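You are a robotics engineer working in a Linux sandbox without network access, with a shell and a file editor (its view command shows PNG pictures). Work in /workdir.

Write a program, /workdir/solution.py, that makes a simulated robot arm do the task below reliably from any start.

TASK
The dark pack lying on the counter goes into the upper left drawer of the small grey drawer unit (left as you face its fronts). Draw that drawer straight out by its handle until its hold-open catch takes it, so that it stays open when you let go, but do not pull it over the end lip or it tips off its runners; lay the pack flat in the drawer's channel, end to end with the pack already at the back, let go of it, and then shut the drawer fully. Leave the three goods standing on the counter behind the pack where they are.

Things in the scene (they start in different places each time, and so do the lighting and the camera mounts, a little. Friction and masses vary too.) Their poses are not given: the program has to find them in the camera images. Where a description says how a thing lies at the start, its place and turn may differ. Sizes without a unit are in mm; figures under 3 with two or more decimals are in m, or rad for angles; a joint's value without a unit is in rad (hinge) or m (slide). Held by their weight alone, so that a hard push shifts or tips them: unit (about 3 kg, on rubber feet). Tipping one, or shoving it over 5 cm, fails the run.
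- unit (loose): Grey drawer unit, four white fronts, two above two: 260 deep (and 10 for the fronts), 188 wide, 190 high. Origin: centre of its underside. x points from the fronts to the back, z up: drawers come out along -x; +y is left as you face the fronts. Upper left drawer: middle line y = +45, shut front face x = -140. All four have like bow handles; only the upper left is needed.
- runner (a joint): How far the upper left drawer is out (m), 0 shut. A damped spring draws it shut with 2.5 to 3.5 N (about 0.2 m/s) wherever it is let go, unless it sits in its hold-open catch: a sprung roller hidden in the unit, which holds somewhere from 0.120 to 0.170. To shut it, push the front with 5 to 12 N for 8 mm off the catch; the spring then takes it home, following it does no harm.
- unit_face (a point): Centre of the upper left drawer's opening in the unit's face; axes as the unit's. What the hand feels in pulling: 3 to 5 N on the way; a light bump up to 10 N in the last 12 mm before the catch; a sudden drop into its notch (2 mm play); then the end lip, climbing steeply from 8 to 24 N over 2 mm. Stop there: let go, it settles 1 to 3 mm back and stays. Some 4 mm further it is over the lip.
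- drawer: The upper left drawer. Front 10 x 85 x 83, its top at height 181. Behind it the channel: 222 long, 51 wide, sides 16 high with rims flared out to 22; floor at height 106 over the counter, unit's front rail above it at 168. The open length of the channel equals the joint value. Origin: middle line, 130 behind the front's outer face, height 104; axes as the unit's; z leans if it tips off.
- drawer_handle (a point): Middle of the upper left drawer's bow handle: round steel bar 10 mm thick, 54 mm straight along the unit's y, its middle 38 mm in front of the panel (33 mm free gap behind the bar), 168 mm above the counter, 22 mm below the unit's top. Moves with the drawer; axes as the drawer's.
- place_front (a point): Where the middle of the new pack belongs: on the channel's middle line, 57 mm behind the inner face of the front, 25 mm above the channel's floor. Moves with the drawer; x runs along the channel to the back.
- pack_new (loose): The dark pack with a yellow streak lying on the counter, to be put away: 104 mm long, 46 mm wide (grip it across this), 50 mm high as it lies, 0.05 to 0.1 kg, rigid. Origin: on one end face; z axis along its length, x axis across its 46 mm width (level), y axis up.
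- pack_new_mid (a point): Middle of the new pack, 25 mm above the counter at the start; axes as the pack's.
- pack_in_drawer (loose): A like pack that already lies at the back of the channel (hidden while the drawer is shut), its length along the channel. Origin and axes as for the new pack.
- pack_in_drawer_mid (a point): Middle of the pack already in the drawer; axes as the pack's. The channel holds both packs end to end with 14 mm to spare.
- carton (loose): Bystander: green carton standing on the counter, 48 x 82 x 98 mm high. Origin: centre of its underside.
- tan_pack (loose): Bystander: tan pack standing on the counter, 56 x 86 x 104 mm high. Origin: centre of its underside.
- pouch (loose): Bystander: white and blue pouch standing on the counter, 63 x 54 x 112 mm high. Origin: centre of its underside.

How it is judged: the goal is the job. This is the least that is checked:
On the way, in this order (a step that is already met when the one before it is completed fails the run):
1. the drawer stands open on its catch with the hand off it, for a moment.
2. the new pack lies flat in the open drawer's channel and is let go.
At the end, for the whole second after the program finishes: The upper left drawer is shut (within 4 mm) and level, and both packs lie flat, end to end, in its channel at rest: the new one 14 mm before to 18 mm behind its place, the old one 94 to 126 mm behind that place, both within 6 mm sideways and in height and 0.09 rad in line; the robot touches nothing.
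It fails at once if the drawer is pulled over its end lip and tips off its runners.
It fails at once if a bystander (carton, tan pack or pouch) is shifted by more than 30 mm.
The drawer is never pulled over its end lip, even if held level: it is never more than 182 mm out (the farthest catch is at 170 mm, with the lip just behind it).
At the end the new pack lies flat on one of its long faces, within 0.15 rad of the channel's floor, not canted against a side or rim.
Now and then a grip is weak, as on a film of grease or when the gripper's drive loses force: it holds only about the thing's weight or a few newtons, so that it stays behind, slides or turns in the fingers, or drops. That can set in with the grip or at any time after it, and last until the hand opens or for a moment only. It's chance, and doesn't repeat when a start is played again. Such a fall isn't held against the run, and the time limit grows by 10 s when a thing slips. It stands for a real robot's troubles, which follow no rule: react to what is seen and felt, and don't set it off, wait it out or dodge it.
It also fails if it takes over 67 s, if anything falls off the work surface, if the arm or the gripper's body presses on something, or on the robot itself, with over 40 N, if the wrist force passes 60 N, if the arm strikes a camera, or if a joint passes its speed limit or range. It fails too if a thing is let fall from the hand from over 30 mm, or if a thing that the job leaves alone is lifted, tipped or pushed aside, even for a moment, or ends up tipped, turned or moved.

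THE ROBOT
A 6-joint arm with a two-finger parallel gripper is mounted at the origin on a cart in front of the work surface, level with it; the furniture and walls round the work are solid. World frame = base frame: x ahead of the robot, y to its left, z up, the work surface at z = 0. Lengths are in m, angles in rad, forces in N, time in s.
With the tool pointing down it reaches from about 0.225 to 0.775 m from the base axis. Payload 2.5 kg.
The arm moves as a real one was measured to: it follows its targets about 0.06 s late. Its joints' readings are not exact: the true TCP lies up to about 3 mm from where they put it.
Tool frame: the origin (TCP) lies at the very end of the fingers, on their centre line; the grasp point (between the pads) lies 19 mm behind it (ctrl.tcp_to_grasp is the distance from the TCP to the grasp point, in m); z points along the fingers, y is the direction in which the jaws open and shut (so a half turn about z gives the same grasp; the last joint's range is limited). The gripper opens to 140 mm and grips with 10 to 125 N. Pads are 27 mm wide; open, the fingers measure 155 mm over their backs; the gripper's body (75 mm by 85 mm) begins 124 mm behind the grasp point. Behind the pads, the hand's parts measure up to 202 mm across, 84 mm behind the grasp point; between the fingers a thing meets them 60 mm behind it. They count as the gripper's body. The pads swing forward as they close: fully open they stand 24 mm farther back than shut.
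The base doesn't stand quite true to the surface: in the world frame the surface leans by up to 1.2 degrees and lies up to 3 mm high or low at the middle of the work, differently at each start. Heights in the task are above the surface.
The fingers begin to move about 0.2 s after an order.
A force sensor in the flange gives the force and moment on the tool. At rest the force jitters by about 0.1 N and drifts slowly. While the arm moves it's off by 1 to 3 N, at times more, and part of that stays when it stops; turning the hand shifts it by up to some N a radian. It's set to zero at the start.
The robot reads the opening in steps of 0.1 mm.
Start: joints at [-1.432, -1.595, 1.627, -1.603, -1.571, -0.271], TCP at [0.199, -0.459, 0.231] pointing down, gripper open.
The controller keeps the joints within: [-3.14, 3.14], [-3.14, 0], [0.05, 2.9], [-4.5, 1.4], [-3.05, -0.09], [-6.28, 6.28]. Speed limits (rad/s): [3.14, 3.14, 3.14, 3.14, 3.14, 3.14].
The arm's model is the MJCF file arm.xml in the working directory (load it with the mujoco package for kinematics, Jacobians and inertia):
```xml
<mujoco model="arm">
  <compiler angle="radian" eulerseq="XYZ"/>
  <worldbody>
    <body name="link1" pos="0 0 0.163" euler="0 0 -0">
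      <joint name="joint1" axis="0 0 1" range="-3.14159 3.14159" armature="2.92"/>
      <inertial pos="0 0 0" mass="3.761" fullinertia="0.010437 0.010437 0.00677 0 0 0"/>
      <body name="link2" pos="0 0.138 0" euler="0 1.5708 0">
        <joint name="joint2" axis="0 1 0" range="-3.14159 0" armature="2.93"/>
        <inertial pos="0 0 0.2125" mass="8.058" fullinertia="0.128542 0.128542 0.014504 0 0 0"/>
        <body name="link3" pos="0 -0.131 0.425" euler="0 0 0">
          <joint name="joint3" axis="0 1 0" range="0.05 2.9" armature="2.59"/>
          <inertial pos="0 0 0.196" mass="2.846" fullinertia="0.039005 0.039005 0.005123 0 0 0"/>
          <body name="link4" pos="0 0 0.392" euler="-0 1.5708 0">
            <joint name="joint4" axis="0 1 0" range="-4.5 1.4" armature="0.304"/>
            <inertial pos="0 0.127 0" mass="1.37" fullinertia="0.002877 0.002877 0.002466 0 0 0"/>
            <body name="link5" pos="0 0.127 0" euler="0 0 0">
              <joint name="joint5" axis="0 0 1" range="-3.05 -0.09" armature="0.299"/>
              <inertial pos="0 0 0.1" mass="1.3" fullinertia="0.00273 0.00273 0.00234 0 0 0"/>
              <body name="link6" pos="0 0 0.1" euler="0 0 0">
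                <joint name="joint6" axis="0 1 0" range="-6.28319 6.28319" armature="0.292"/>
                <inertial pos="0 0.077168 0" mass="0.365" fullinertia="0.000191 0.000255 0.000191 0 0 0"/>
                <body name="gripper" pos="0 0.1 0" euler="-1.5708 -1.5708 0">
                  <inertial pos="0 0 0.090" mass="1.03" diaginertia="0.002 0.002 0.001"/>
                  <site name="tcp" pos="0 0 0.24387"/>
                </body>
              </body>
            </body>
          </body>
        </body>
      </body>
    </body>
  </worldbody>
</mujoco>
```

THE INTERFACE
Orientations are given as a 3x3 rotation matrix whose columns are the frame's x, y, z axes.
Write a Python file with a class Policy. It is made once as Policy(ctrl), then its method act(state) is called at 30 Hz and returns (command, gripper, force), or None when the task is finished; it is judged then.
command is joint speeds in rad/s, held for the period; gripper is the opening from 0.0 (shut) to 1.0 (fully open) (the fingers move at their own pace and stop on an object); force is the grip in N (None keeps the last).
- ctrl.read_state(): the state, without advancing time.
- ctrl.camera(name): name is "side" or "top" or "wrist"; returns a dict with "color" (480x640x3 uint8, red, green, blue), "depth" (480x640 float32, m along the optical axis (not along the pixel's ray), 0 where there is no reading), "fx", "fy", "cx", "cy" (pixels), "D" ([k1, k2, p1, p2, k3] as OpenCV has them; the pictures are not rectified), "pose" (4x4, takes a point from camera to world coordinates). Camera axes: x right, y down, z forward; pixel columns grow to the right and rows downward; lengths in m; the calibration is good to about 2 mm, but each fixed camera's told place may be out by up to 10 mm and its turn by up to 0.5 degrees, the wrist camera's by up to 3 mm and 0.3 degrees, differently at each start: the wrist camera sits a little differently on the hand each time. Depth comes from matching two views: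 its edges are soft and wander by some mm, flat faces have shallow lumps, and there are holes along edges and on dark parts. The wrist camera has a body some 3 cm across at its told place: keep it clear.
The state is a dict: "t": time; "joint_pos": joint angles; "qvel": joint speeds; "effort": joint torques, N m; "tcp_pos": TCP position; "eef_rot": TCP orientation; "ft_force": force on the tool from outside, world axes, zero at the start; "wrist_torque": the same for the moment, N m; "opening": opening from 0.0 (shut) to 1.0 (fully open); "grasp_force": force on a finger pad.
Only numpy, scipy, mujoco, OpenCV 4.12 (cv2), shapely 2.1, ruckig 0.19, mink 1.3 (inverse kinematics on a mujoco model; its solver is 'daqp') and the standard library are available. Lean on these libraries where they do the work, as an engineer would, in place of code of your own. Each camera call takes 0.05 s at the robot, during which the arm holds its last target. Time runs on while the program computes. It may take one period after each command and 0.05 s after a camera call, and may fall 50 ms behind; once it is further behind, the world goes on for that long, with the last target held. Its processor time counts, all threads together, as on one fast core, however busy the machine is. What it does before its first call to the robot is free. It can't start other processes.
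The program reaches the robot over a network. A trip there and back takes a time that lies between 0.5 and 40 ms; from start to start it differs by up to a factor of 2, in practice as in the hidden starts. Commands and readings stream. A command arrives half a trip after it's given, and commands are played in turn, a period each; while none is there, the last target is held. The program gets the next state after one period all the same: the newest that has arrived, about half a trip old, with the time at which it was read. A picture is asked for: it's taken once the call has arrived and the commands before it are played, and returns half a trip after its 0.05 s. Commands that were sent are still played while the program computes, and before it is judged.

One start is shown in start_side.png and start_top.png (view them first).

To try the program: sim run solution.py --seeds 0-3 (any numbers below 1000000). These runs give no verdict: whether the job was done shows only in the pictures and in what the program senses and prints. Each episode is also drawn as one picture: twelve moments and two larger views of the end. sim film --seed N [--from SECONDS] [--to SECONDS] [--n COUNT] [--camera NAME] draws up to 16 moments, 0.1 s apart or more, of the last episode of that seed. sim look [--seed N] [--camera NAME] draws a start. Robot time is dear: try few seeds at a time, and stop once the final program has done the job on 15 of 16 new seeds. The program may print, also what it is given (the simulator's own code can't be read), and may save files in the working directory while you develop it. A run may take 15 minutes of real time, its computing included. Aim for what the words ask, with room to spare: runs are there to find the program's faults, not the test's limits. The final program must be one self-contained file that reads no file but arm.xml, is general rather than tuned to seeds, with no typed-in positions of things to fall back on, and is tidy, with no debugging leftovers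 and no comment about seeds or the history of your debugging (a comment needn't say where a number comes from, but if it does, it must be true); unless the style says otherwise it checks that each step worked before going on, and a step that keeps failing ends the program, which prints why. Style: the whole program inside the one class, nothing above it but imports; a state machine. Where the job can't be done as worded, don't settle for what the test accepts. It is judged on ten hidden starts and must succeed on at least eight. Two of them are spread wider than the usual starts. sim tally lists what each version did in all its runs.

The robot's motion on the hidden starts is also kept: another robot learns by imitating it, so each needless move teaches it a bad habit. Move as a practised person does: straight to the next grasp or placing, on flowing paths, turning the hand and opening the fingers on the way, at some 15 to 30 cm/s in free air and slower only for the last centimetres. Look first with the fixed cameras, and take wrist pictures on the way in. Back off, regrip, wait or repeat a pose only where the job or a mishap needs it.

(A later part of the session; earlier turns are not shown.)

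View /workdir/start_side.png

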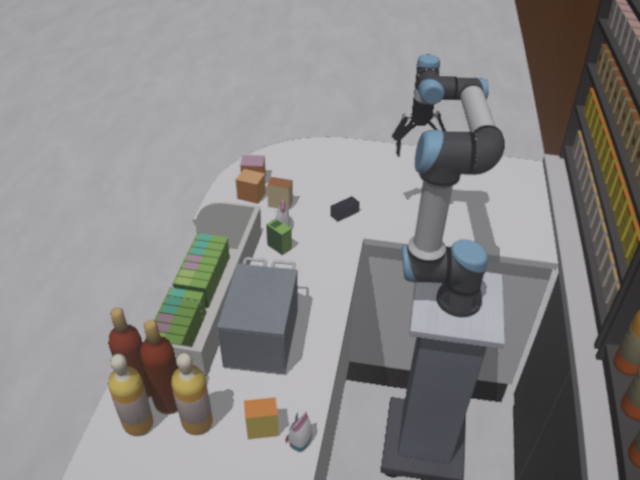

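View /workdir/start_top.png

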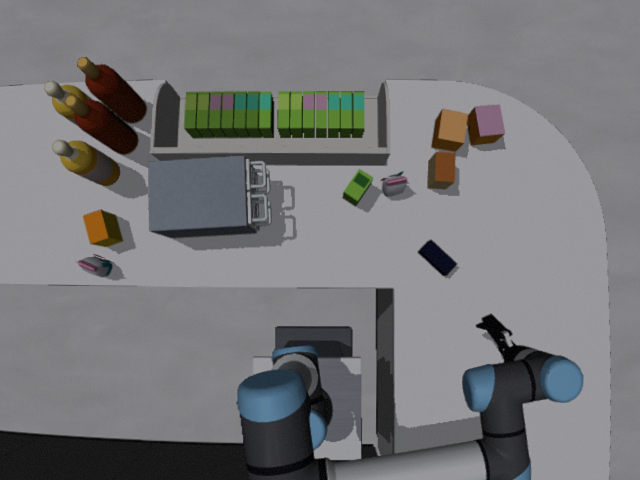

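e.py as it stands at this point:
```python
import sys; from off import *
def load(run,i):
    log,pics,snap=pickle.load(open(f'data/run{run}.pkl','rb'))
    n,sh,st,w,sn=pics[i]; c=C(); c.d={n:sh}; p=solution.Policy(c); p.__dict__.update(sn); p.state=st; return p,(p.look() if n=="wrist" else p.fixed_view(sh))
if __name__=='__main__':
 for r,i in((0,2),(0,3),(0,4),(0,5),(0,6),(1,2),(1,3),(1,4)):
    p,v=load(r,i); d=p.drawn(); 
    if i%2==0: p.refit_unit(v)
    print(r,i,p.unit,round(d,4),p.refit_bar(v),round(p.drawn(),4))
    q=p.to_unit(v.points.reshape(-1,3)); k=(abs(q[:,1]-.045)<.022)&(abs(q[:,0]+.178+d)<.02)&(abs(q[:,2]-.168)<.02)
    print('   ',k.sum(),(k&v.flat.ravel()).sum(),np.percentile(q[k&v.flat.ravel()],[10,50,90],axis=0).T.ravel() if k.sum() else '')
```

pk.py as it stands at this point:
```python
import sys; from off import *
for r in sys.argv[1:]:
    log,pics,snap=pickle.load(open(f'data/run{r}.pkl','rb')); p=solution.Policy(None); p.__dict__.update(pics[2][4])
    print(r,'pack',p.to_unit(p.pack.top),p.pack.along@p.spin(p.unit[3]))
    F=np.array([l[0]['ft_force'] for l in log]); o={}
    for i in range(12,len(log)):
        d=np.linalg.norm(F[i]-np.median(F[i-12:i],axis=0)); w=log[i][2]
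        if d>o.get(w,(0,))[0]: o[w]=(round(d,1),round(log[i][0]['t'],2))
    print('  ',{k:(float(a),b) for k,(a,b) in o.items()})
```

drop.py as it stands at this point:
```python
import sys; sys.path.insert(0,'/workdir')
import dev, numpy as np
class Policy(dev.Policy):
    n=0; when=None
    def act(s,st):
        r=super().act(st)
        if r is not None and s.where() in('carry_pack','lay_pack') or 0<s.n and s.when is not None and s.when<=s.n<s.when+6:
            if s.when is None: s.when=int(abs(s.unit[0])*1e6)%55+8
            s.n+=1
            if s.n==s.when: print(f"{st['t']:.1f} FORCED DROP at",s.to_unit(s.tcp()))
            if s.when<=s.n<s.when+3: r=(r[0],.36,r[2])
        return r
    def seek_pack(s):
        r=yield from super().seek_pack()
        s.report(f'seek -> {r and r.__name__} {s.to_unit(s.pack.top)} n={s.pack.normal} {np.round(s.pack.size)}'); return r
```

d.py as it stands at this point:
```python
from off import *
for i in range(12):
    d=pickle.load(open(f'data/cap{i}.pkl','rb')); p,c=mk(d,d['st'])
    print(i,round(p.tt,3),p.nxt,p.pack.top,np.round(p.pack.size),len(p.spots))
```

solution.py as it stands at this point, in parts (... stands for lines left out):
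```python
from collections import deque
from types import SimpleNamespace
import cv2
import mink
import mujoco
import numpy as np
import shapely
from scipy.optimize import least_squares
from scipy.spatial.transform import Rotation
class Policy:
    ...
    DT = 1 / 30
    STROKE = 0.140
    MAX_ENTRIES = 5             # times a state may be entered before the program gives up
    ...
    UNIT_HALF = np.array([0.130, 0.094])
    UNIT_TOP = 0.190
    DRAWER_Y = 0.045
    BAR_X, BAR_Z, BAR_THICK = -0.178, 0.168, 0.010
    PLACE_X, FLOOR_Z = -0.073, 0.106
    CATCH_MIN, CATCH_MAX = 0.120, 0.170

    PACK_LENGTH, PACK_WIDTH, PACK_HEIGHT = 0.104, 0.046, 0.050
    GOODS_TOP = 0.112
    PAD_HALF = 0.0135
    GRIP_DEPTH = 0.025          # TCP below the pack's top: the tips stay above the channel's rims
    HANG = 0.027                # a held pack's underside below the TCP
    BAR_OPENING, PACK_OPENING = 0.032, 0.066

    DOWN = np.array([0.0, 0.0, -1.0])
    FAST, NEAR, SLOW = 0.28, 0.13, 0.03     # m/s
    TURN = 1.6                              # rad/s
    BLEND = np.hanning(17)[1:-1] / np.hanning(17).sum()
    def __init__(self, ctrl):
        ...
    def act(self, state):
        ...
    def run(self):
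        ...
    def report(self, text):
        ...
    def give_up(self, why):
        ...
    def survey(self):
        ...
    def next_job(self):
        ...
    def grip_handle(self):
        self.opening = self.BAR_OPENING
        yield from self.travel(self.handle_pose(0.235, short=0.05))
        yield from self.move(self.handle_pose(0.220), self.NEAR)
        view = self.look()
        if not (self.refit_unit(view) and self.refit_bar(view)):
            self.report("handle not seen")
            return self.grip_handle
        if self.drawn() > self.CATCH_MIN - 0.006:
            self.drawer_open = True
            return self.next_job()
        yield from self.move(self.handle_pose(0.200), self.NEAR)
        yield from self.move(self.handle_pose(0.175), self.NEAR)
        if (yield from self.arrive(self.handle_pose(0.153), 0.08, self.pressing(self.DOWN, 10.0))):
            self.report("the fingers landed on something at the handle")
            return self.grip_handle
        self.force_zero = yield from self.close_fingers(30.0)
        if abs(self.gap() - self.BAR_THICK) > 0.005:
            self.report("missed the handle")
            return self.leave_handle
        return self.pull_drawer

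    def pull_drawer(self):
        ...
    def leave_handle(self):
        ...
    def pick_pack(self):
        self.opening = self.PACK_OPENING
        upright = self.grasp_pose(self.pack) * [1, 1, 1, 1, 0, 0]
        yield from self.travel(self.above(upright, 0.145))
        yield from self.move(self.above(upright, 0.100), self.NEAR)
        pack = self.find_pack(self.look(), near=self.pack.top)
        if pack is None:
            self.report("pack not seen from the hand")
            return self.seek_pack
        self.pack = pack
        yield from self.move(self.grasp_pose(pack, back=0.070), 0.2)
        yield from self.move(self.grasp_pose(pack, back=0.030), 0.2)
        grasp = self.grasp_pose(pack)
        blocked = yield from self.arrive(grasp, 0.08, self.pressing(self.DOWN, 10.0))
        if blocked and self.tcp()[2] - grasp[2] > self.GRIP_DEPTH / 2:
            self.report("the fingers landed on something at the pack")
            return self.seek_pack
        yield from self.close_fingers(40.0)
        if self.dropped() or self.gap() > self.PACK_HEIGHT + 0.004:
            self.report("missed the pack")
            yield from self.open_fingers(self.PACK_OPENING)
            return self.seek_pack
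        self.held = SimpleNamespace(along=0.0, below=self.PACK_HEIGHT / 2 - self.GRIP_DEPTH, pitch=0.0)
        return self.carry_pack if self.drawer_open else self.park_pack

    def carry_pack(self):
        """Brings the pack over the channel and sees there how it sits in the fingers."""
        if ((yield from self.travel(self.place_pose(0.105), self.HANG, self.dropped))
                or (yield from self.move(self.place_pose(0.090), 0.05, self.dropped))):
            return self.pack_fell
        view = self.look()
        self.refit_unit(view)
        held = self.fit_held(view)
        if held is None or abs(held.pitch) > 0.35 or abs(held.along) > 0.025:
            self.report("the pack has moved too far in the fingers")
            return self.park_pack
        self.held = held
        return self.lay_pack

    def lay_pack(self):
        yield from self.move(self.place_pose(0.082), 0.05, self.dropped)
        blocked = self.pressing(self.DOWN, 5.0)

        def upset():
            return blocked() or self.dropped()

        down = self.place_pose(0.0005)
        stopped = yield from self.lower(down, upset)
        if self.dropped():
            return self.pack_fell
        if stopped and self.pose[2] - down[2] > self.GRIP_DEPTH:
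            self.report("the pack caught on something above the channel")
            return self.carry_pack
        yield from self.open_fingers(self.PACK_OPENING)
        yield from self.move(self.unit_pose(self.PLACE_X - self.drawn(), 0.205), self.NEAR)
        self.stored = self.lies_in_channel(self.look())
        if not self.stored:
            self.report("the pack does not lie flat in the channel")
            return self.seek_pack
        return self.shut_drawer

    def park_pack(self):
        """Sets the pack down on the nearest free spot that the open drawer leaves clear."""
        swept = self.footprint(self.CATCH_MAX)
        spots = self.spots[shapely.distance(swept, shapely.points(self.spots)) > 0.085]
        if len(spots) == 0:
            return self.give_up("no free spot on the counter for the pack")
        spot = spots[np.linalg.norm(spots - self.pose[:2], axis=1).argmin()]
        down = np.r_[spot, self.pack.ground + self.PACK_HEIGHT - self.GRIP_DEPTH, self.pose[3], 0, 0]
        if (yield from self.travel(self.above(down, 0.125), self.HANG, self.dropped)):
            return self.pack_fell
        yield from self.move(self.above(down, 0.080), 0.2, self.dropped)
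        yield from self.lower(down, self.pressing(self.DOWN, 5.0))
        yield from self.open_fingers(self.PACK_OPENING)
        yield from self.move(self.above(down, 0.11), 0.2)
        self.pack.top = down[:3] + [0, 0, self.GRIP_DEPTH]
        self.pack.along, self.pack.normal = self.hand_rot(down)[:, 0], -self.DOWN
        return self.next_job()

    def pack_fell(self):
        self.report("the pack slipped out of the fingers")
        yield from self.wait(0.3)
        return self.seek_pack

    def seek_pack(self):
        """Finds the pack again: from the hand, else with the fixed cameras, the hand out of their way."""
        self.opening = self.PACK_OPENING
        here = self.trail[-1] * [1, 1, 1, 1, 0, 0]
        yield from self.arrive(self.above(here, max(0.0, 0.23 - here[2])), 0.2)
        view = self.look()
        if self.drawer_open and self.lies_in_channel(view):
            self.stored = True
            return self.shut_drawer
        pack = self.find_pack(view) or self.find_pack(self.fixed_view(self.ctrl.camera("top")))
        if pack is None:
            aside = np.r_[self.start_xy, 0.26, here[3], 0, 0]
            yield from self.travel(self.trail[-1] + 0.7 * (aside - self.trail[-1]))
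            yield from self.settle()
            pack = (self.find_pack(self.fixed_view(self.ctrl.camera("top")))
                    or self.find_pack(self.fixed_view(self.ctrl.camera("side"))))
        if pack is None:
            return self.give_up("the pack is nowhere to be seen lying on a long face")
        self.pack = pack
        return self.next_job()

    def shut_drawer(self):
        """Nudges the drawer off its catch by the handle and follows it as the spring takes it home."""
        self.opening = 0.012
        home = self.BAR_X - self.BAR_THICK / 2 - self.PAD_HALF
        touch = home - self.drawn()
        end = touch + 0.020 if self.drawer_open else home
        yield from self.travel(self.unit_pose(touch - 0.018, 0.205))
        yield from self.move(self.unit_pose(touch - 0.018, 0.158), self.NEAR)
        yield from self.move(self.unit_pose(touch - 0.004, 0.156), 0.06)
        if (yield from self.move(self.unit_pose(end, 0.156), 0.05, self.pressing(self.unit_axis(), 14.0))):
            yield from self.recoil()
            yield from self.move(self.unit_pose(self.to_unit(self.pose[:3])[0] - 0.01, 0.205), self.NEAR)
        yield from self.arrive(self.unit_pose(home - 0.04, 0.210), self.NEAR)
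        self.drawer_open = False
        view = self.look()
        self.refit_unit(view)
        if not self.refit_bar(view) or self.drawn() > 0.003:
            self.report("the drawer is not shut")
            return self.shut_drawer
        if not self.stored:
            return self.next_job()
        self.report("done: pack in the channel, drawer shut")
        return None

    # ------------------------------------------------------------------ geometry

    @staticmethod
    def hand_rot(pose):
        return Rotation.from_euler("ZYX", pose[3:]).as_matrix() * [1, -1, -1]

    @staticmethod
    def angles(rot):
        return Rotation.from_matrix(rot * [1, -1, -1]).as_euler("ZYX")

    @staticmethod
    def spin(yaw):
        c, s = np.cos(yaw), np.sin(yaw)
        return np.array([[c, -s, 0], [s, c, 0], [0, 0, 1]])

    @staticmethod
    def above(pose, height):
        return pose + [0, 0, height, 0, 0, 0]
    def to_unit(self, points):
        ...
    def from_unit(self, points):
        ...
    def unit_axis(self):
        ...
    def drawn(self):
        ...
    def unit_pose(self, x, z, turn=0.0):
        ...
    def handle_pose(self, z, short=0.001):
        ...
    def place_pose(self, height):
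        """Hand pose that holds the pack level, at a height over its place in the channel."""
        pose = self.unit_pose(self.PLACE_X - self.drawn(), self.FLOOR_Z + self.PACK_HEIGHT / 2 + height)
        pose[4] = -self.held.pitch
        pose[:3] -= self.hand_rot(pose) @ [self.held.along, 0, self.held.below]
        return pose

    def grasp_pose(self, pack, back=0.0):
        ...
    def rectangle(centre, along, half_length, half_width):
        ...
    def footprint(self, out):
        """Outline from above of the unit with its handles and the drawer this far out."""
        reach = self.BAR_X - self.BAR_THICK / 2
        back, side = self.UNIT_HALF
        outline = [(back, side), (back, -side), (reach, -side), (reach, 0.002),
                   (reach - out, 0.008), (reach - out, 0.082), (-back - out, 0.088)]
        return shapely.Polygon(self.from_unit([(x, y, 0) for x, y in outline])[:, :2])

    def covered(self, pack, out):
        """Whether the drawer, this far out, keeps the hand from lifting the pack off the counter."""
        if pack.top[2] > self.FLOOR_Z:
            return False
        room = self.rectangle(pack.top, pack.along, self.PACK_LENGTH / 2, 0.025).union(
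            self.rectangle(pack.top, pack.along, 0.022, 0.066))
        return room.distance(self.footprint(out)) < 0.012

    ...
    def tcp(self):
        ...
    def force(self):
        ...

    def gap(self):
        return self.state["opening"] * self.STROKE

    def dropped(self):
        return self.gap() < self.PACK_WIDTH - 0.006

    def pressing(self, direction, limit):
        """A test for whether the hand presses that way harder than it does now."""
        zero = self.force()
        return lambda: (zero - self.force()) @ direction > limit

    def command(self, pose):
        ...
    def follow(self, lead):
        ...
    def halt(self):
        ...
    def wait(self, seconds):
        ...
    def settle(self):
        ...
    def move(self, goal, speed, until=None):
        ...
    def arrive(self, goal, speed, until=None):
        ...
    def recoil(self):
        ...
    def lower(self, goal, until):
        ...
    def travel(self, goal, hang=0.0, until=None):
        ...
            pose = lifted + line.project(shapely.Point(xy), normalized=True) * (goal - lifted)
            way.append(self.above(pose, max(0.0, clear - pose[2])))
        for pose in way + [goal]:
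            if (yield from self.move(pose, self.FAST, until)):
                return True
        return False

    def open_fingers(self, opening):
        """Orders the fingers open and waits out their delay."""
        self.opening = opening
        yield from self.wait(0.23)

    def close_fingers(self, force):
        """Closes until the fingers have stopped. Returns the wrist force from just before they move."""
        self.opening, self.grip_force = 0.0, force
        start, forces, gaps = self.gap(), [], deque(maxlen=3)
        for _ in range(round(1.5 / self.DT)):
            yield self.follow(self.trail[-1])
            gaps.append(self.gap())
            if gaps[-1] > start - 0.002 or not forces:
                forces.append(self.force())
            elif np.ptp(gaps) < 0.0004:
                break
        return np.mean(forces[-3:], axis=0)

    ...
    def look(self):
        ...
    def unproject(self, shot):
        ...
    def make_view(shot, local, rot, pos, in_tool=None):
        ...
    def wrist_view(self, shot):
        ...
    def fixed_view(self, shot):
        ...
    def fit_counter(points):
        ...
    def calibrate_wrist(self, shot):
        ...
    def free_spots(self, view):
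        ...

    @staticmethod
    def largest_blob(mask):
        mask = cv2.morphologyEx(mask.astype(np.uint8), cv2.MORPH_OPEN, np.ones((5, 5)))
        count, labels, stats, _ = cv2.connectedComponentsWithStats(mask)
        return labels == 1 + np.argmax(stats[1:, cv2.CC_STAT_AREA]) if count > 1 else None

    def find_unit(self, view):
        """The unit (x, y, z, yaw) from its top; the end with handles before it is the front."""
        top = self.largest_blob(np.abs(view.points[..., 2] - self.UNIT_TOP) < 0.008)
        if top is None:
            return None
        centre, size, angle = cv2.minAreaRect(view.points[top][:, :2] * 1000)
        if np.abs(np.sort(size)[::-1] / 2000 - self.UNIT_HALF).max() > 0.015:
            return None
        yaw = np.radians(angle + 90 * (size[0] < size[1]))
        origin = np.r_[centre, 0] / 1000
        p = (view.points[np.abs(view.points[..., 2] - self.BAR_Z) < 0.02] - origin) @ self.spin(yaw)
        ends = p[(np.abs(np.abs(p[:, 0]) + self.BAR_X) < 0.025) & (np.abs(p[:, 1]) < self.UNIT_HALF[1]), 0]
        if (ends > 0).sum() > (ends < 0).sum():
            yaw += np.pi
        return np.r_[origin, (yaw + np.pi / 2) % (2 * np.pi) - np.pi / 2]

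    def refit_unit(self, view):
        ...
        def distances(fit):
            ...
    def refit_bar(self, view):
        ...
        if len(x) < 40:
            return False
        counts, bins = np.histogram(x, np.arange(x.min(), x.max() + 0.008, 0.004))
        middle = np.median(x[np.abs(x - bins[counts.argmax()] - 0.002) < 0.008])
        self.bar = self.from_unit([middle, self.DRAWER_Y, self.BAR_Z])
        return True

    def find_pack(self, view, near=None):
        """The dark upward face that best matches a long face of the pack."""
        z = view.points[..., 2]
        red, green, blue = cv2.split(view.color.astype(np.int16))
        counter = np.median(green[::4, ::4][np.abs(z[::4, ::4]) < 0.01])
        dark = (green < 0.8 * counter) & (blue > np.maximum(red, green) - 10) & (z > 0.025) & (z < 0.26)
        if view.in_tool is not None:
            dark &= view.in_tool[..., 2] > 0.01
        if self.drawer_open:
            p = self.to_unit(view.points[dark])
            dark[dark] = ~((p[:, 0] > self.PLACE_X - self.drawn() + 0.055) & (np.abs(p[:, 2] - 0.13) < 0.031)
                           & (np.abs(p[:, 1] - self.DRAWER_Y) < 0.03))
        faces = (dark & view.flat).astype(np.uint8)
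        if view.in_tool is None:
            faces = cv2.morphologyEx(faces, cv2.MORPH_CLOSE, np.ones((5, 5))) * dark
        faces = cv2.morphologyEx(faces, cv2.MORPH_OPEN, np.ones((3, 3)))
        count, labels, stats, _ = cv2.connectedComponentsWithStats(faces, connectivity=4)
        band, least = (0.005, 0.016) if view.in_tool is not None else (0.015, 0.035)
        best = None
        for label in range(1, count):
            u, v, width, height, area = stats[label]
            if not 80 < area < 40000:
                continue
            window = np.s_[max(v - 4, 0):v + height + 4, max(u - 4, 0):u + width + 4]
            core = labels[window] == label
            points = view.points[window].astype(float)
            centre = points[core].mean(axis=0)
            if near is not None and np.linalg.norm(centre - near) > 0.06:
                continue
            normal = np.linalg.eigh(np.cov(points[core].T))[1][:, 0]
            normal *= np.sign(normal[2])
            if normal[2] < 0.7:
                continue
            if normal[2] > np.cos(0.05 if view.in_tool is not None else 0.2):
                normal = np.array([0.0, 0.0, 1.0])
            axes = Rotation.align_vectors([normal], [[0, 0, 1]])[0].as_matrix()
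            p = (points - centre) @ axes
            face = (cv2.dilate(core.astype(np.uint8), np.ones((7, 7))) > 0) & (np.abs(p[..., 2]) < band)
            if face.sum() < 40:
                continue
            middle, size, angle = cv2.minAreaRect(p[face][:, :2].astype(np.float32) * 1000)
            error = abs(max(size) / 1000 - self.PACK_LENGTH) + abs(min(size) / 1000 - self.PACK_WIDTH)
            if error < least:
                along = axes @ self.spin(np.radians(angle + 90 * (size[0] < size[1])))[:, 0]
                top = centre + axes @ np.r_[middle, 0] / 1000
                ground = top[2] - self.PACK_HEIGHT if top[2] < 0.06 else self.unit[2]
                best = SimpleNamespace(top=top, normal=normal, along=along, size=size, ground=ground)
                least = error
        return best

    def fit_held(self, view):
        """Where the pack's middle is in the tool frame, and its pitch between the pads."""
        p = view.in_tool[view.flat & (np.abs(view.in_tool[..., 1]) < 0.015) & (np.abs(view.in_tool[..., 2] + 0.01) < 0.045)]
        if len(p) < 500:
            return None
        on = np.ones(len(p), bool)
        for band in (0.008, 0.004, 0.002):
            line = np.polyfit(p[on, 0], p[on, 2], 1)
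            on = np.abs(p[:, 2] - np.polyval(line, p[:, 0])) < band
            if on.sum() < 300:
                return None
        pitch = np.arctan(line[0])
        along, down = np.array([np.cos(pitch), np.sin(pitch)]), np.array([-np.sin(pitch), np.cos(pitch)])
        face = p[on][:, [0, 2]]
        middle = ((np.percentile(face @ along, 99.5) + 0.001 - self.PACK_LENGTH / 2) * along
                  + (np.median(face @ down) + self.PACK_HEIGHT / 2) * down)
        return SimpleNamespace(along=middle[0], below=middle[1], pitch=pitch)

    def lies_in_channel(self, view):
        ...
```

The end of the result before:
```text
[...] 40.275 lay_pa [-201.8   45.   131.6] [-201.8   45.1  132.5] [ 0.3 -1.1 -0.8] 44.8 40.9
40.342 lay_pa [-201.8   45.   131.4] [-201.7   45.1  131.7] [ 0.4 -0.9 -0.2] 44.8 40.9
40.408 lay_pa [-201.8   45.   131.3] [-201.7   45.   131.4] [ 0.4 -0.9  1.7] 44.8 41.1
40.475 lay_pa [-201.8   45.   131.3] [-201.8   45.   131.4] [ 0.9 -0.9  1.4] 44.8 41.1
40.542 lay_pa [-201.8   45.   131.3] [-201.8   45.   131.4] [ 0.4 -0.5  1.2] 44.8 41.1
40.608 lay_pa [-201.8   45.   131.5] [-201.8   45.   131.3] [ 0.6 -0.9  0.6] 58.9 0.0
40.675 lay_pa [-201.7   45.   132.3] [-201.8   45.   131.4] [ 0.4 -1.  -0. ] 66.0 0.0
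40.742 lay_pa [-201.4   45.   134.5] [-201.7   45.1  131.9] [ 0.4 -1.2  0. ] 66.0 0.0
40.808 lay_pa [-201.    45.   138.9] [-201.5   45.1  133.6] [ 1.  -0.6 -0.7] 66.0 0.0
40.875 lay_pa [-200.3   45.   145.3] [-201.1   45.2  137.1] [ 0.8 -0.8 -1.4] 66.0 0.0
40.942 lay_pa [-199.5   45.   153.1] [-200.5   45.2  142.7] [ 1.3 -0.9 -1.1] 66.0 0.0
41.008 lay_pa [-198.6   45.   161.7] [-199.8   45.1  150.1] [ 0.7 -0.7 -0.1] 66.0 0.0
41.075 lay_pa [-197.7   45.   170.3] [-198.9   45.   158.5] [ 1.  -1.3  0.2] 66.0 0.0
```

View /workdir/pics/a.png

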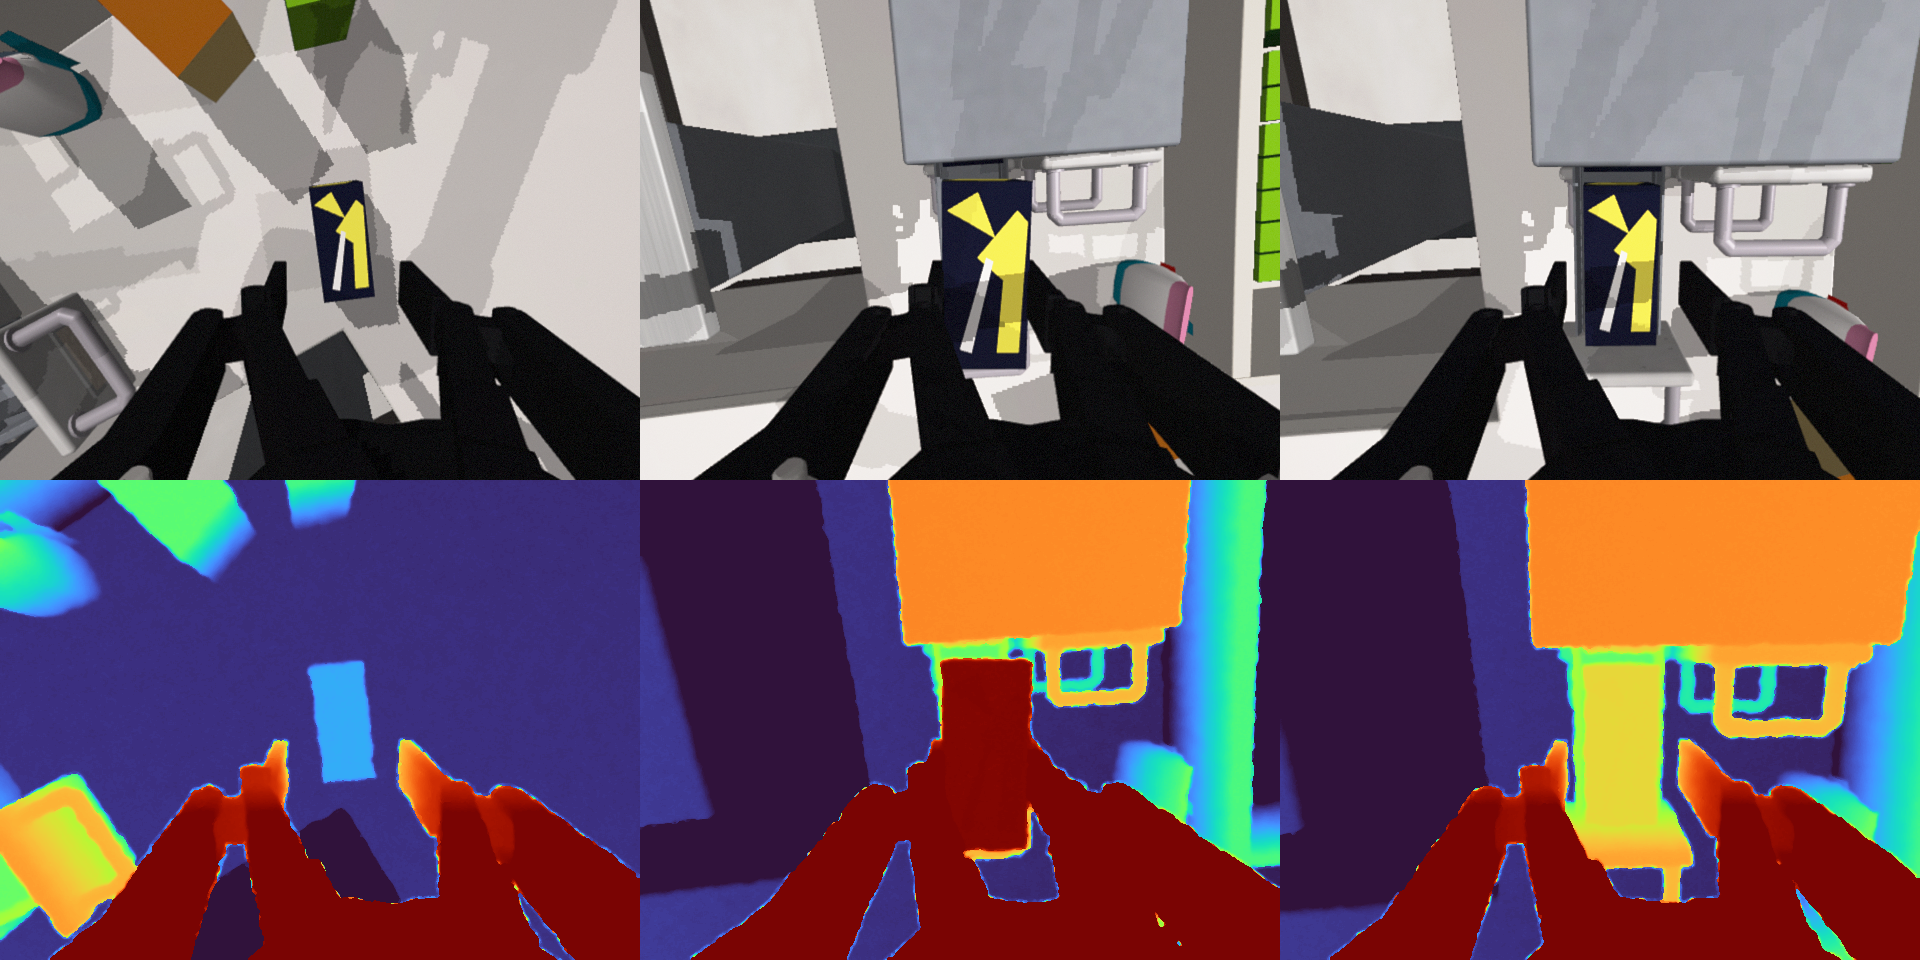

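```bash
cd /workdir; python - <<'E'
s=open('solution.py').read()
def rep(a,b):
    global s
    assert a in s,a
    s=s.replace(a,b)
a=s.index("    def find_pack"); b=s.index("    def fit_held")
s=s[:a]+'''    def find_pack(self, view, within=np.inf, whole=True):
        """The mostly dark upward face that best matches a long face of the new pack.

        It is sought within a distance of where the pack was last known to be. Unless whole
        is set, part of it may be hidden. Only the wrist camera can tell a tilt.
        """
        close = view.in_tool is not None
        z = view.points[..., 2]
        red, green, blue = cv2.split(view.color.astype(np.int16))
        counter = np.median(green[::4, ::4][np.abs(z[::4, ::4]) < 0.01])
        dark = (green < 0.6 * counter) & (blue > np.maximum(red, green) - 10)
        raised = (z > 0.02) & (z < 0.26)
        if close:
            raised &= view.in_tool[..., 2] > 0.01
        if self.drawer_open:
            p = self.to_unit(view.points[raised & dark]) - [self.PLACE_X - self.drawn(), self.DRAWER_Y, self.FLOOR_Z]
            old_pack = (p[:, 0] > 0.055) & (np.abs(p[:, 1]) < 0.03) & (np.abs(p[:, 2] - 0.025) < 0.03)
            raised[raised & dark] = ~old_pack
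        faces = (raised & view.flat).astype(np.uint8)
        if not close:
            faces |= cv2.morphologyEx(faces * dark, cv2.MORPH_CLOSE, np.ones((5, 5))) * raised
        faces = cv2.morphologyEx(faces, cv2.MORPH_OPEN, np.ones((3, 3)))
        count, labels, stats, _ = cv2.connectedComponentsWithStats(faces, connectivity=4)
        best, least = None, 0.018 if close else 0.035
        for label in range(1, count):
            u, v, width, height, area = stats[label]
            window = np.s_[max(v - 4, 0):v + height + 4, max(u - 4, 0):u + width + 4]
            core = labels[window] == label
            if not 60 < area < 40000 or dark[window][core].mean() < 0.3:
                continue
            face = self.fit_face(view.points[window].astype(float), core, close)
            if face is None or not self.plausible(face.top, within):
                continue
            misfit = face.size - [self.PACK_LENGTH, self.PACK_WIDTH + 0.002]
            error = np.abs(misfit if whole else np.where(misfit < 0, misfit / 3, misfit)).sum()
            if error < least:
                best, least = face, error
        return best

    def fit_face(self, points, core, close):
        """Middle, normal, long axis and size of the rectangular face round the core pixels."""
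        centre = points[core].mean(axis=0)
        normal = np.linalg.eigh(np.cov(points[core].T))[1][:, 0]
        normal *= np.sign(normal[2])
        if normal[2] < 0.7:
            return None
        if not close or normal[2] > np.cos(0.05):
            normal = -self.DOWN
        axes = Rotation.align_vectors([normal], [-self.DOWN])[0].as_matrix()
        p = (points - centre) @ axes
        on = (cv2.dilate(core.astype(np.uint8), np.ones((7, 7))) > 0) & (np.abs(p[..., 2]) < (0.005 if close else 0.015))
        if on.sum() < 40:
            return None
        middle, size, yaw = self.outline(p[on])
        return SimpleNamespace(top=centre + axes @ middle, normal=normal, along=axes @ self.spin(yaw)[:, 0], size=size)

    def plausible(self, top, within):
        """Whether a pack's top can be there: in reach, and on the counter or on the unit or its drawer."""
        if not 0.28 < np.linalg.norm(top[:2]) < 0.77:
            return False
        if self.pack and np.linalg.norm((top - self.pack.top)[:2]) > within:
            return False
        return top[2] < 0.09 or (self.drawer_open and top[2] > self.FLOOR_Z + 0.03
                                 and self.footprint(self.drawn()).distance(shapely.Point(top[:2])) < 0.02)

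'''+s[b:]
rep('''    def find_unit(self, view):''','''    @staticmethod
    def outline(points):
        """Middle, length and width, and yaw of the smallest rectangle round the points' x and y."""
        middle, size, angle = cv2.minAreaRect(points[:, :2].astype(np.float32) * 1000)
        return np.r_[middle, 0] / 1000, np.sort(size)[::-1] / 1000, np.radians(angle + 90 * (size[0] < size[1]))

    def find_unit(self, view):''')
rep('''        centre, size, angle = cv2.minAreaRect(view.points[top][:, :2] * 1000)
        if np.abs(np.sort(size)[::-1] / 2000 - self.UNIT_HALF).max() > 0.015:
            return None
        yaw = np.radians(angle + 90 * (size[0] < size[1]))
        origin = np.r_[centre, 0] / 1000
''','''        origin, size, yaw = self.outline(view.points[top])
        if np.abs(size / 2 - self.UNIT_HALF).max() > 0.015:
            return None
''')
a=s.index("    def pack_fell"); b=s.index("    def shut_drawer")
s=s[:a]+'''    def pack_fell(self):
        """A pack that stayed behind is picked again at once; one that fell on the way is sought."""
        self.report("the pack slipped out of the fingers")
        self.opening = self.PACK_OPENING
        stayed = np.linalg.norm((self.tcp() - self.pack.top)[:2]) < 0.02 and self.pack.top[2] < self.FLOOR_Z
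        self.pack.top = np.r_[self.tcp()[:2], self.pack.top[2]]
        yield self.follow(self.trail[-1])
        return self.pick_pack if stayed else self.seek_pack

    def seek_pack(self):
        """Finds the pack again: from the hand, else from above with the arm out of the way."""
        self.opening = self.PACK_OPENING
        yaw = self.trail[-1][3]
        vantage = np.r_[self.pack.top[:2] - 0.06 * self.spin(yaw)[:2, 0], 0.26, yaw, 0, 0]
        yield from self.travel(vantage)
        yield from self.settle()
        for _ in range(4):
            view = self.look()
            if self.drawer_open and self.lies_in_channel(view):
                self.stored = True
                return self.shut_drawer
            pack = self.find_pack(view, within=0.35, whole=False)
            if pack is None or pack.normal[2] == 1.0:
                break
            yield from self.wait(0.3)       # a tilted pack may still be tumbling
        if pack is None:
            aside = np.r_[self.start_xy, vantage[2:]]
            yield from self.arrive(vantage + 0.7 * (aside - vantage), self.FAST)
            view = self.fixed_view(self.ctrl.camera("top"))
            pack = self.find_pack(view, within=0.45, whole=False)
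        if pack is None and self.drawer_open:
            self.report("pack not in sight, it may lie under the drawer")
            return self.shut_drawer
        if pack is None:
            return self.give_up("the pack is nowhere to be seen lying on a long face")
        self.pack = pack
        return self.next_job()

'''+s[b:]
rep('''        pack = self.find_pack(self.look(), near=self.pack.top)
        if pack is None:
            self.report("pack not seen from the hand")
            return self.seek_pack
        self.pack = pack
''','''        view = self.look()
        pack = self.find_pack(view, within=0.08)
        if pack is None:
            self.report("pack not seen from the hand")
            return self.seek_pack
        self.pack = pack
        if self.drawer_open and self.covered(pack, self.drawn(), margin=0.004):
            return self.shut_drawer
''')
rep("def covered(self, pack, out):","def covered(self, pack, out, margin=0.010):")
rep("self.footprint(out)) < 0.012","self.footprint(out)) < margin")
rep('''        yield from self.close_fingers(40.0)
        if self.dropped()''','''        yield from self.close_fingers(40.0)
        if self.weak() and not self.dropped():
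            self.report("the grip feels weak, gripping again")
            yield from self.open_fingers(self.PACK_OPENING, seconds=0.15)
            yield from self.close_fingers(40.0)
        if self.dropped()''')
rep('''        self.held = SimpleNamespace(along=0.0, below=self.PACK_HEIGHT / 2 - self.GRIP_DEPTH, pitch=0.0)
''','''        height = self.PACK_WIDTH if self.gap() > self.PACK_WIDTH + 0.0015 else self.PACK_HEIGHT
        self.held = SimpleNamespace(along=0.0, below=height / 2 - self.GRIP_DEPTH, pitch=0.0, height=height)
''')
rep("self.FLOOR_Z + self.PACK_HEIGHT / 2 + height","self.FLOOR_Z + self.held.height / 2 + height")
rep("+ self.PACK_HEIGHT / 2) * down","+ self.held.height / 2) * down")
rep("below=middle[1], pitch=pitch)","below=middle[1], pitch=pitch, height=self.held.height)")
rep("down = np.r_[spot, self.pack.ground + self.PACK_HEIGHT - self.GRIP_DEPTH, self.pose[3], 0, 0]","down = np.r_[spot, self.unit[2] + self.held.height - self.GRIP_DEPTH - 0.002, self.pose[3], 0, 0]")
rep("GRIP_DEPTH = 0.025 ","GRIP_DEPTH = 0.023 ")
rep("HANG = 0.027 ","HANG = 0.029 ")
rep('''        if not self.stored:
            return self.next_job()''','''        if not self.stored:
            return self.seek_pack''')
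rep('''    def pressing(self''','''    def weak(self):
        return self.state["grasp_force"] < 0.6 * self.grip_force

    def pressing(self''')
rep('''    def open_fingers(self, opening):''','''    def open_fingers(self, opening, seconds=0.23):''')
rep("yield from self.wait(0.23)","yield from self.wait(seconds)")
rep('''        start, forces, gaps = self.gap(), [], deque(maxlen=3)
        for _ in range(round(1.5 / self.DT)):
            yield self.follow(self.trail[-1])
            gaps.append(self.gap())
            if gaps[-1] > start - 0.002 or not forces:
''','''        widest, forces, gaps = 0.0, [], deque(maxlen=3)
        for _ in range(round(1.5 / self.DT)):
            yield self.follow(self.trail[-1])
            gaps.append(self.gap())
            widest = max(widest, self.gap())
            if self.gap() > widest - 0.002:
''')
open('solution.py','w').write(s)
E
sed -i 's/np.round(s.pack.size)/np.round(s.pack.size*1e3)/' drop.py; sed -i 's/np.round(p.pack.size)/np.round(p.pack.size*1e3)/' d.py; python d.py
cat > f.py <<'E'
from e import *
import glob
for r in range(4,len(glob.glob('data/run*'))):
    log,pics,snap=pickle.load(open(f'data/run{r}.pkl','rb'))
    for i,(n,sh,st,w,sn) in enumerate(pics):
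        if w in('pick_pack','seek_pack') and n!='side':
            c=C(); c.d={n:sh}; p=solution.Policy(c); p.__dict__.update(sn); p.state=st; v=p.look() if n=='wrist' else p.fixed_view(sh)
            t=time.time(); k=p.find_pack(v,whole=w=='pick_pack'); print(r,i,n,w,round(time.time()-t,3),k and (p.to_unit(k.top),k.normal,np.round(k.size*1e3)))
E
python f.py
```

```text
0 0.105 grip_handle [ 0.4743 -0.3496  0.0491] [100.  55.] 1001
1 0.087 grip_handle [ 0.4399 -0.3772  0.0508] [95. 47.] 1090
2 0.083 grip_handle [ 0.429  -0.3819  0.0482] [108.  49.] 991
3 0.087 grip_handle [ 0.4517 -0.3481  0.0495] [101.  44.] 1149
4 0.09 grip_handle [ 0.3993 -0.3577  0.0484] [103.  52.] 1318
5 0.098 grip_handle [ 0.3753 -0.3638  0.0493] [101.  51.] 810
6 0.087 grip_handle [ 0.5048 -0.368   0.0498] [101.  56.] 881
7 0.094 grip_handle [ 0.4875 -0.3569  0.0488] [106.  54.] 943
8 0.081 grip_handle [ 0.4178 -0.3508  0.0493] [105.  47.] 957
9 0.083 grip_handle [ 0.4568 -0.3448  0.0495] [108.  47.] 1067
10 0.092 pick_pack [ 0.4587 -0.171   0.0468] [105.  43.] 885
11 0.094 grip_handle [ 0.4918 -0.2749  0.0463] [101.  51.] 905
4 4 wrist pick_pack 0.006 (array([-0.6102,  0.0264,  0.0528]), array([-0., -0.,  1.]), array([106.,  47.]))
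5 4 wrist pick_pack 0.008 (array([-0.4417, -0.0488,  0.0515]), array([-0., -0.,  1.]), array([104.,  48.]))
6 2 wrist pick_pack 0.007 (array([-0.4074, -0.0261,  0.0491]), array([-0., -0.,  1.]), array([105.,  46.]))
6 3 wrist seek_pack 0.006 (array([-0.4425,  0.0006,  0.0493]), array([-0., -0.,  1.]), array([105.,  46.]))
6 6 wrist pick_pack 0.007 (array([-0.4425,  0.0088,  0.0501]), array([-0., -0.,  1.]), array([104.,  46.]))
7 2 wrist pick_pack 0.007 (array([-0.2679,  0.0563,  0.0464]), array([-0., -0.,  1.]), array([106.,  45.]))
7 3 wrist seek_pack 0.008 (array([-0.442 ,  0.0404,  0.0478]), array([-0., -0.,  1.]), array([105.,  46.]))
7 6 wrist pick_pack 0.01 (array([-0.4494,  0.0356,  0.0516]), array([-0., -0.,  1.]), array([104.,  46.]))
8 4 wrist pick_pack 0.008 (array([-0.4998,  0.1154,  0.0513]), array([-0., -0.,  1.]), array([106.,  48.]))
9 4 wrist pick_pack 0.007 (array([-0.5144, -0.0957,  0.0537]), array([-0., -0.,  1.]), array([106.,  46.]))
10 4 wrist pick_pack 0.006 (array([-0.537 ,  0.1724,  0.0507]), array([-0., -0.,  1.]), array([106.,  47.]))
10 6 wrist seek_pack 0.008 (array([-0.2147,  0.0446,  0.1554]), array([-0., -0.,  1.]), array([106.,  47.]))
11 4 wrist pick_pack 0.006 (array([-0.6629, -0.0396,  0.054 ]), array([-0., -0.,  1.]), array([104.,  47.]))
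11 5 wrist seek_pack 0.005 (array([-0.691 , -0.0335,  0.0537]), array([-0., -0.,  1.]), array([103.,  50.]))
11 6 wrist pick_pack 0.007 (array([-0.6915, -0.0319,  0.0542]), array([-0., -0.,  1.]), array([105.,  48.]))
12 4 wrist pick_pack 0.008 (array([-0.5454, -0.0065,  0.0513]), array([-0., -0.,  1.]), array([105.,  47.]))
12 5 wrist seek_pack 0.015 (array([-0.4307,  0.0135,  0.0508]), array([-0., -0.,  1.]), array([104.,  48.]))
12 6 wrist pick_pack 0.013 (array([-0.4309,  0.0147,  0.0509]), array([-0., -0.,  1.]), array([104.,  46.]))
13 4 wrist pick_pack 0.005 (array([-0.5548,  0.1954,  0.0537]), array([-0., -0.,  1.]), array([105.,  47.]))
13 5 wrist seek_pack 0.008 (array([-0.2941,  0.046 ,  0.1765]), array([ 0.0117, -0.1658,  0.9861]), array([84., 55.]))
13 6 top seek_pack 0.007 None
13 7 wrist pick_pack 0.009 None
13 8 wrist seek_pack 0.021 None
13 9 top seek_pack 0.006 (array([-0.5607,  0.1892,  0.0538]), array([-0., -0.,  1.]), array([106.,  54.]))
13 10 wrist pick_pack 0.004 (array([-0.5697,  0.1982,  0.0538]), array([-0., -0.,  1.]), array([105.,  47.]))
14 4 wrist pick_pack 0.006 (array([-0.4782,  0.1787,  0.0527]), array([-0., -0.,  1.]), array([105.,  45.]))
14 5 wrist seek_pack 0.01 (array([-0.2632, -0.0454,  0.0719]), array([-0.2737,  0.5882,  0.761 ]), array([108.,  48.]))
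14 7 wrist pick_pack 0.006 (array([-0.2825, -0.0392,  0.0511]), array([-0., -0.,  1.]), array([105.,  46.]))
14 10 wrist pick_pack 0.007 (array([-0.4374, -0.0224,  0.0517]), array([-0., -0.,  1.]), array([105.,  46.]))
15 2 wrist pick_pack 0.007 (array([-0.4179,  0.073 ,  0.0471]), array([-0., -0.,  1.]), array([104.,  46.]))
15 5 wrist pick_pack 0.006 (array([-0.4417,  0.085 ,  0.0507]), array([-0., -0.,  1.]), array([104.,  45.]))
15 6 wrist seek_pack 0.011 None
15 7 top seek_pack 0.007 (array([-0.4517,  0.0697,  0.0538]), array([-0., -0.,  1.]), array([97., 50.]))
15 8 top seek_pack 0.007 (array([-0.4526,  0.069 ,  0.0549]), array([-0., -0.,  1.]), array([97., 46.]))
15 9 wrist pick_pack 0.012 None
15 10 wrist seek_pack 0.011 None
15 12 wrist pick_pack 0.007 None
15 13 wrist seek_pack 0.008 None
15 14 top seek_pack 0.007 (array([-0.4492,  0.0716,  0.0541]), array([-0., -0.,  1.]), array([98., 48.]))
15 15 top seek_pack 0.005 (array([-0.4508,  0.0709,  0.0537]), array([-0., -0.,  1.]), array([98., 47.]))
15 19 wrist pick_pack 0.008 (array([-0.4548,  0.0793,  0.051 ]), array([-0., -0.,  1.]), array([105.,  46.]))
```

```bash
cd /workdir; python - <<'E'
s=open('solution.py').read()
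def rep(a,b):
    global s
    assert a in s,a
    s=s.replace(a,b)
rep('''            error = np.abs(misfit if whole else np.where(misfit < 0, misfit / 3, misfit)).sum()
''','''            if not whole and face.top[2] < self.FLOOR_Z:
                misfit[misfit < 0] /= 3
            error = np.abs(misfit).sum()
''')
rep("is set, part of it may be hidden.","is set, a pack on the counter may be partly hidden.")
rep('''        down = np.r_[spot, self.unit[2] + self.held.height - self.GRIP_DEPTH - 0.002, self.pose[3], 0, 0]
''','''        top = min(self.pack.top[2], self.unit[2] + self.held.height + 0.002)
        down = np.r_[spot, top - self.GRIP_DEPTH, self.pose[3], 0, 0]
''')
open('solution.py','w').write(s)
E
sim run drop.py --seeds 24-31 | grep -v -E "drawn|printed|weak=False"
```

```text
seed 24: ran (11.61 s, 0.05 s of it while the program computed)
  peaks (forces smoothed over 0.04 s; joint_speed as a share of its limit): {'wrist_N': 8.41, 'joint_speed': 0.61}
      7.4 s  drawer on its catch, 148 mm out
    Traceback (most recent call last):
      File "/workdir/dev.py", line 28, in act
        try: r=super().act(st)
               ~~~~~~~~~~~^^^^
      File "/workdir/solution.py", line 63, in act
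        return next(self.machine, None)
      File "/workdir/solution.py", line 74, in run
        state = yield from state()
                ^^^^^^^^^^^^^^^^^^
      File "/workdir/solution.py", line 202, in pick_pack
        if self.weak() and not self.dropped():
           ~~~~~~~~~^^
    TypeError: 'bool' object is not callable
    saved 17
seed 25: ran (4.5 s, 0.05 s of it while the program computed)
  peaks (forces smoothed over 0.04 s; joint_speed as a share of its limit): {'wrist_N': 5.23, 'joint_speed': 0.33}
    Traceback (most recent call last):
      File "/workdir/dev.py", line 28, in act
        try: r=super().act(st)
               ~~~~~~~~~~~^^^^
      File "/workdir/solution.py", line 63, in act
        return next(self.machine, None)
      File "/workdir/solution.py", line 74, in run
        state = yield from state()
                ^^^^^^^^^^^^^^^^^^
      File "/workdir/solution.py", line 202, in pick_pack
        if self.weak() and not self.dropped():
           ~~~~~~~~~^^
    TypeError: 'bool' object is not callable
    saved 16
seed 26: ran (11.21 s, 0.05 s of it while the program computed)
  peaks (forces smoothed over 0.04 s; joint_speed as a share of its limit): {'wrist_N': 8.92, 'joint_speed': 0.2}
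      7.3 s  drawer on its catch, 160 mm out
    Traceback (most recent call last):
      File "/workdir/dev.py", line 28, in act
        try: r=super().act(st)
               ~~~~~~~~~~~^^^^
      File "/workdir/solution.py", line 63, in act
        return next(self.machine, None)
      File "/workdir/solution.py", line 74, in run
        state = yield from state()
                ^^^^^^^^^^^^^^^^^^
      File "/workdir/solution.py", line 202, in pick_pack
        if self.weak() and not self.dropped():
           ~~~~~~~~~^^
    TypeError: 'bool' object is not callable
    saved 19
seed 27: ran (12.03 s, 0.05 s of it while the program computed)
  peaks (forces smoothed over 0.04 s; joint_speed as a share of its limit): {'wrist_N': 8.59, 'joint_speed': 0.6}
      7.8 s  drawer on its catch, 165 mm out
    Traceback (most recent call last):
      File "/workdir/dev.py", line 28, in act
        try: r=super().act(st)
               ~~~~~~~~~~~^^^^
      File "/workdir/solution.py", line 63, in act
        return next(self.machine, None)
      File "/workdir/solution.py", line 74, in run
        state = yield from state()
                ^^^^^^^^^^^^^^^^^^
      File "/workdir/solution.py", line 202, in pick_pack
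        if self.weak() and not self.dropped():
           ~~~~~~~~~^^
    TypeError: 'bool' object is not callable
    saved 18
seed 28: ran (11.42 s, 0.07 s of it while the program computed)
  peaks (forces smoothed over 0.04 s; joint_speed as a share of its limit): {'wrist_N': 8.56, 'joint_speed': 0.24}
      6.8 s  drawer on its catch, 123 mm out
    Traceback (most recent call last):
      File "/workdir/dev.py", line 28, in act
        try: r=super().act(st)
               ~~~~~~~~~~~^^^^
      File "/workdir/solution.py", line 63, in act
        return next(self.machine, None)
      File "/workdir/solution.py", line 74, in run
        state = yield from state()
                ^^^^^^^^^^^^^^^^^^
      File "/workdir/solution.py", line 202, in pick_pack
        if self.weak() and not self.dropped():
           ~~~~~~~~~^^
    TypeError: 'bool' object is not callable
    saved 20
seed 29: ran (10.74 s, 0.05 s of it while the program computed)
  peaks (forces smoothed over 0.04 s; joint_speed as a share of its limit): {'wrist_N': 8.79, 'joint_speed': 0.48}
      6.7 s  drawer on its catch, 127 mm out
    Traceback (most recent call last):
      File "/workdir/dev.py", line 28, in act
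        try: r=super().act(st)
               ~~~~~~~~~~~^^^^
      File "/workdir/solution.py", line 63, in act
        return next(self.machine, None)
      File "/workdir/solution.py", line 74, in run
        state = yield from state()
                ^^^^^^^^^^^^^^^^^^
      File "/workdir/solution.py", line 202, in pick_pack
        if self.weak() and not self.dropped():
           ~~~~~~~~~^^
    TypeError: 'bool' object is not callable
    saved 21
seed 30: ran (11.12 s)
  peaks (forces smoothed over 0.04 s; joint_speed as a share of its limit): {'wrist_N': 9.11, 'joint_speed': 0.62}
      7.3 s  drawer on its catch, 158 mm out
    Traceback (most recent call last):
      File "/workdir/dev.py", line 28, in act
        try: r=super().act(st)
               ~~~~~~~~~~~^^^^
      File "/workdir/solution.py", line 63, in act
        return next(self.machine, None)
      File "/workdir/solution.py", line 74, in run
        state = yield from state()
                ^^^^^^^^^^^^^^^^^^
      File "/workdir/solution.py", line 202, in pick_pack
        if self.weak() and not self.dropped():
           ~~~~~~~~~^^
    TypeError: 'bool' object is not callable
    saved 22
seed 31: ran (12.01 s, 0.06 s of it while the program computed)
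  peaks (forces smoothed over 0.04 s; joint_speed as a share of its limit): {'wrist_N': 8.08, 'joint_speed': 0.58}
      7.4 s  drawer on its catch, 153 mm out
    Traceback (most recent call last):
      File "/workdir/dev.py", line 28, in act
        try: r=super().act(st)
               ~~~~~~~~~~~^^^^
      File "/workdir/solution.py", line 63, in act
        return next(self.machine, None)
      File "/workdir/solution.py", line 74, in run
        state = yield from state()
                ^^^^^^^^^^^^^^^^^^
      File "/workdir/solution.py", line 202, in pick_pack
        if self.weak() and not self.dropped():
           ~~~~~~~~~^^
    TypeError: 'bool' object is not callable
    saved 23
8 run
```

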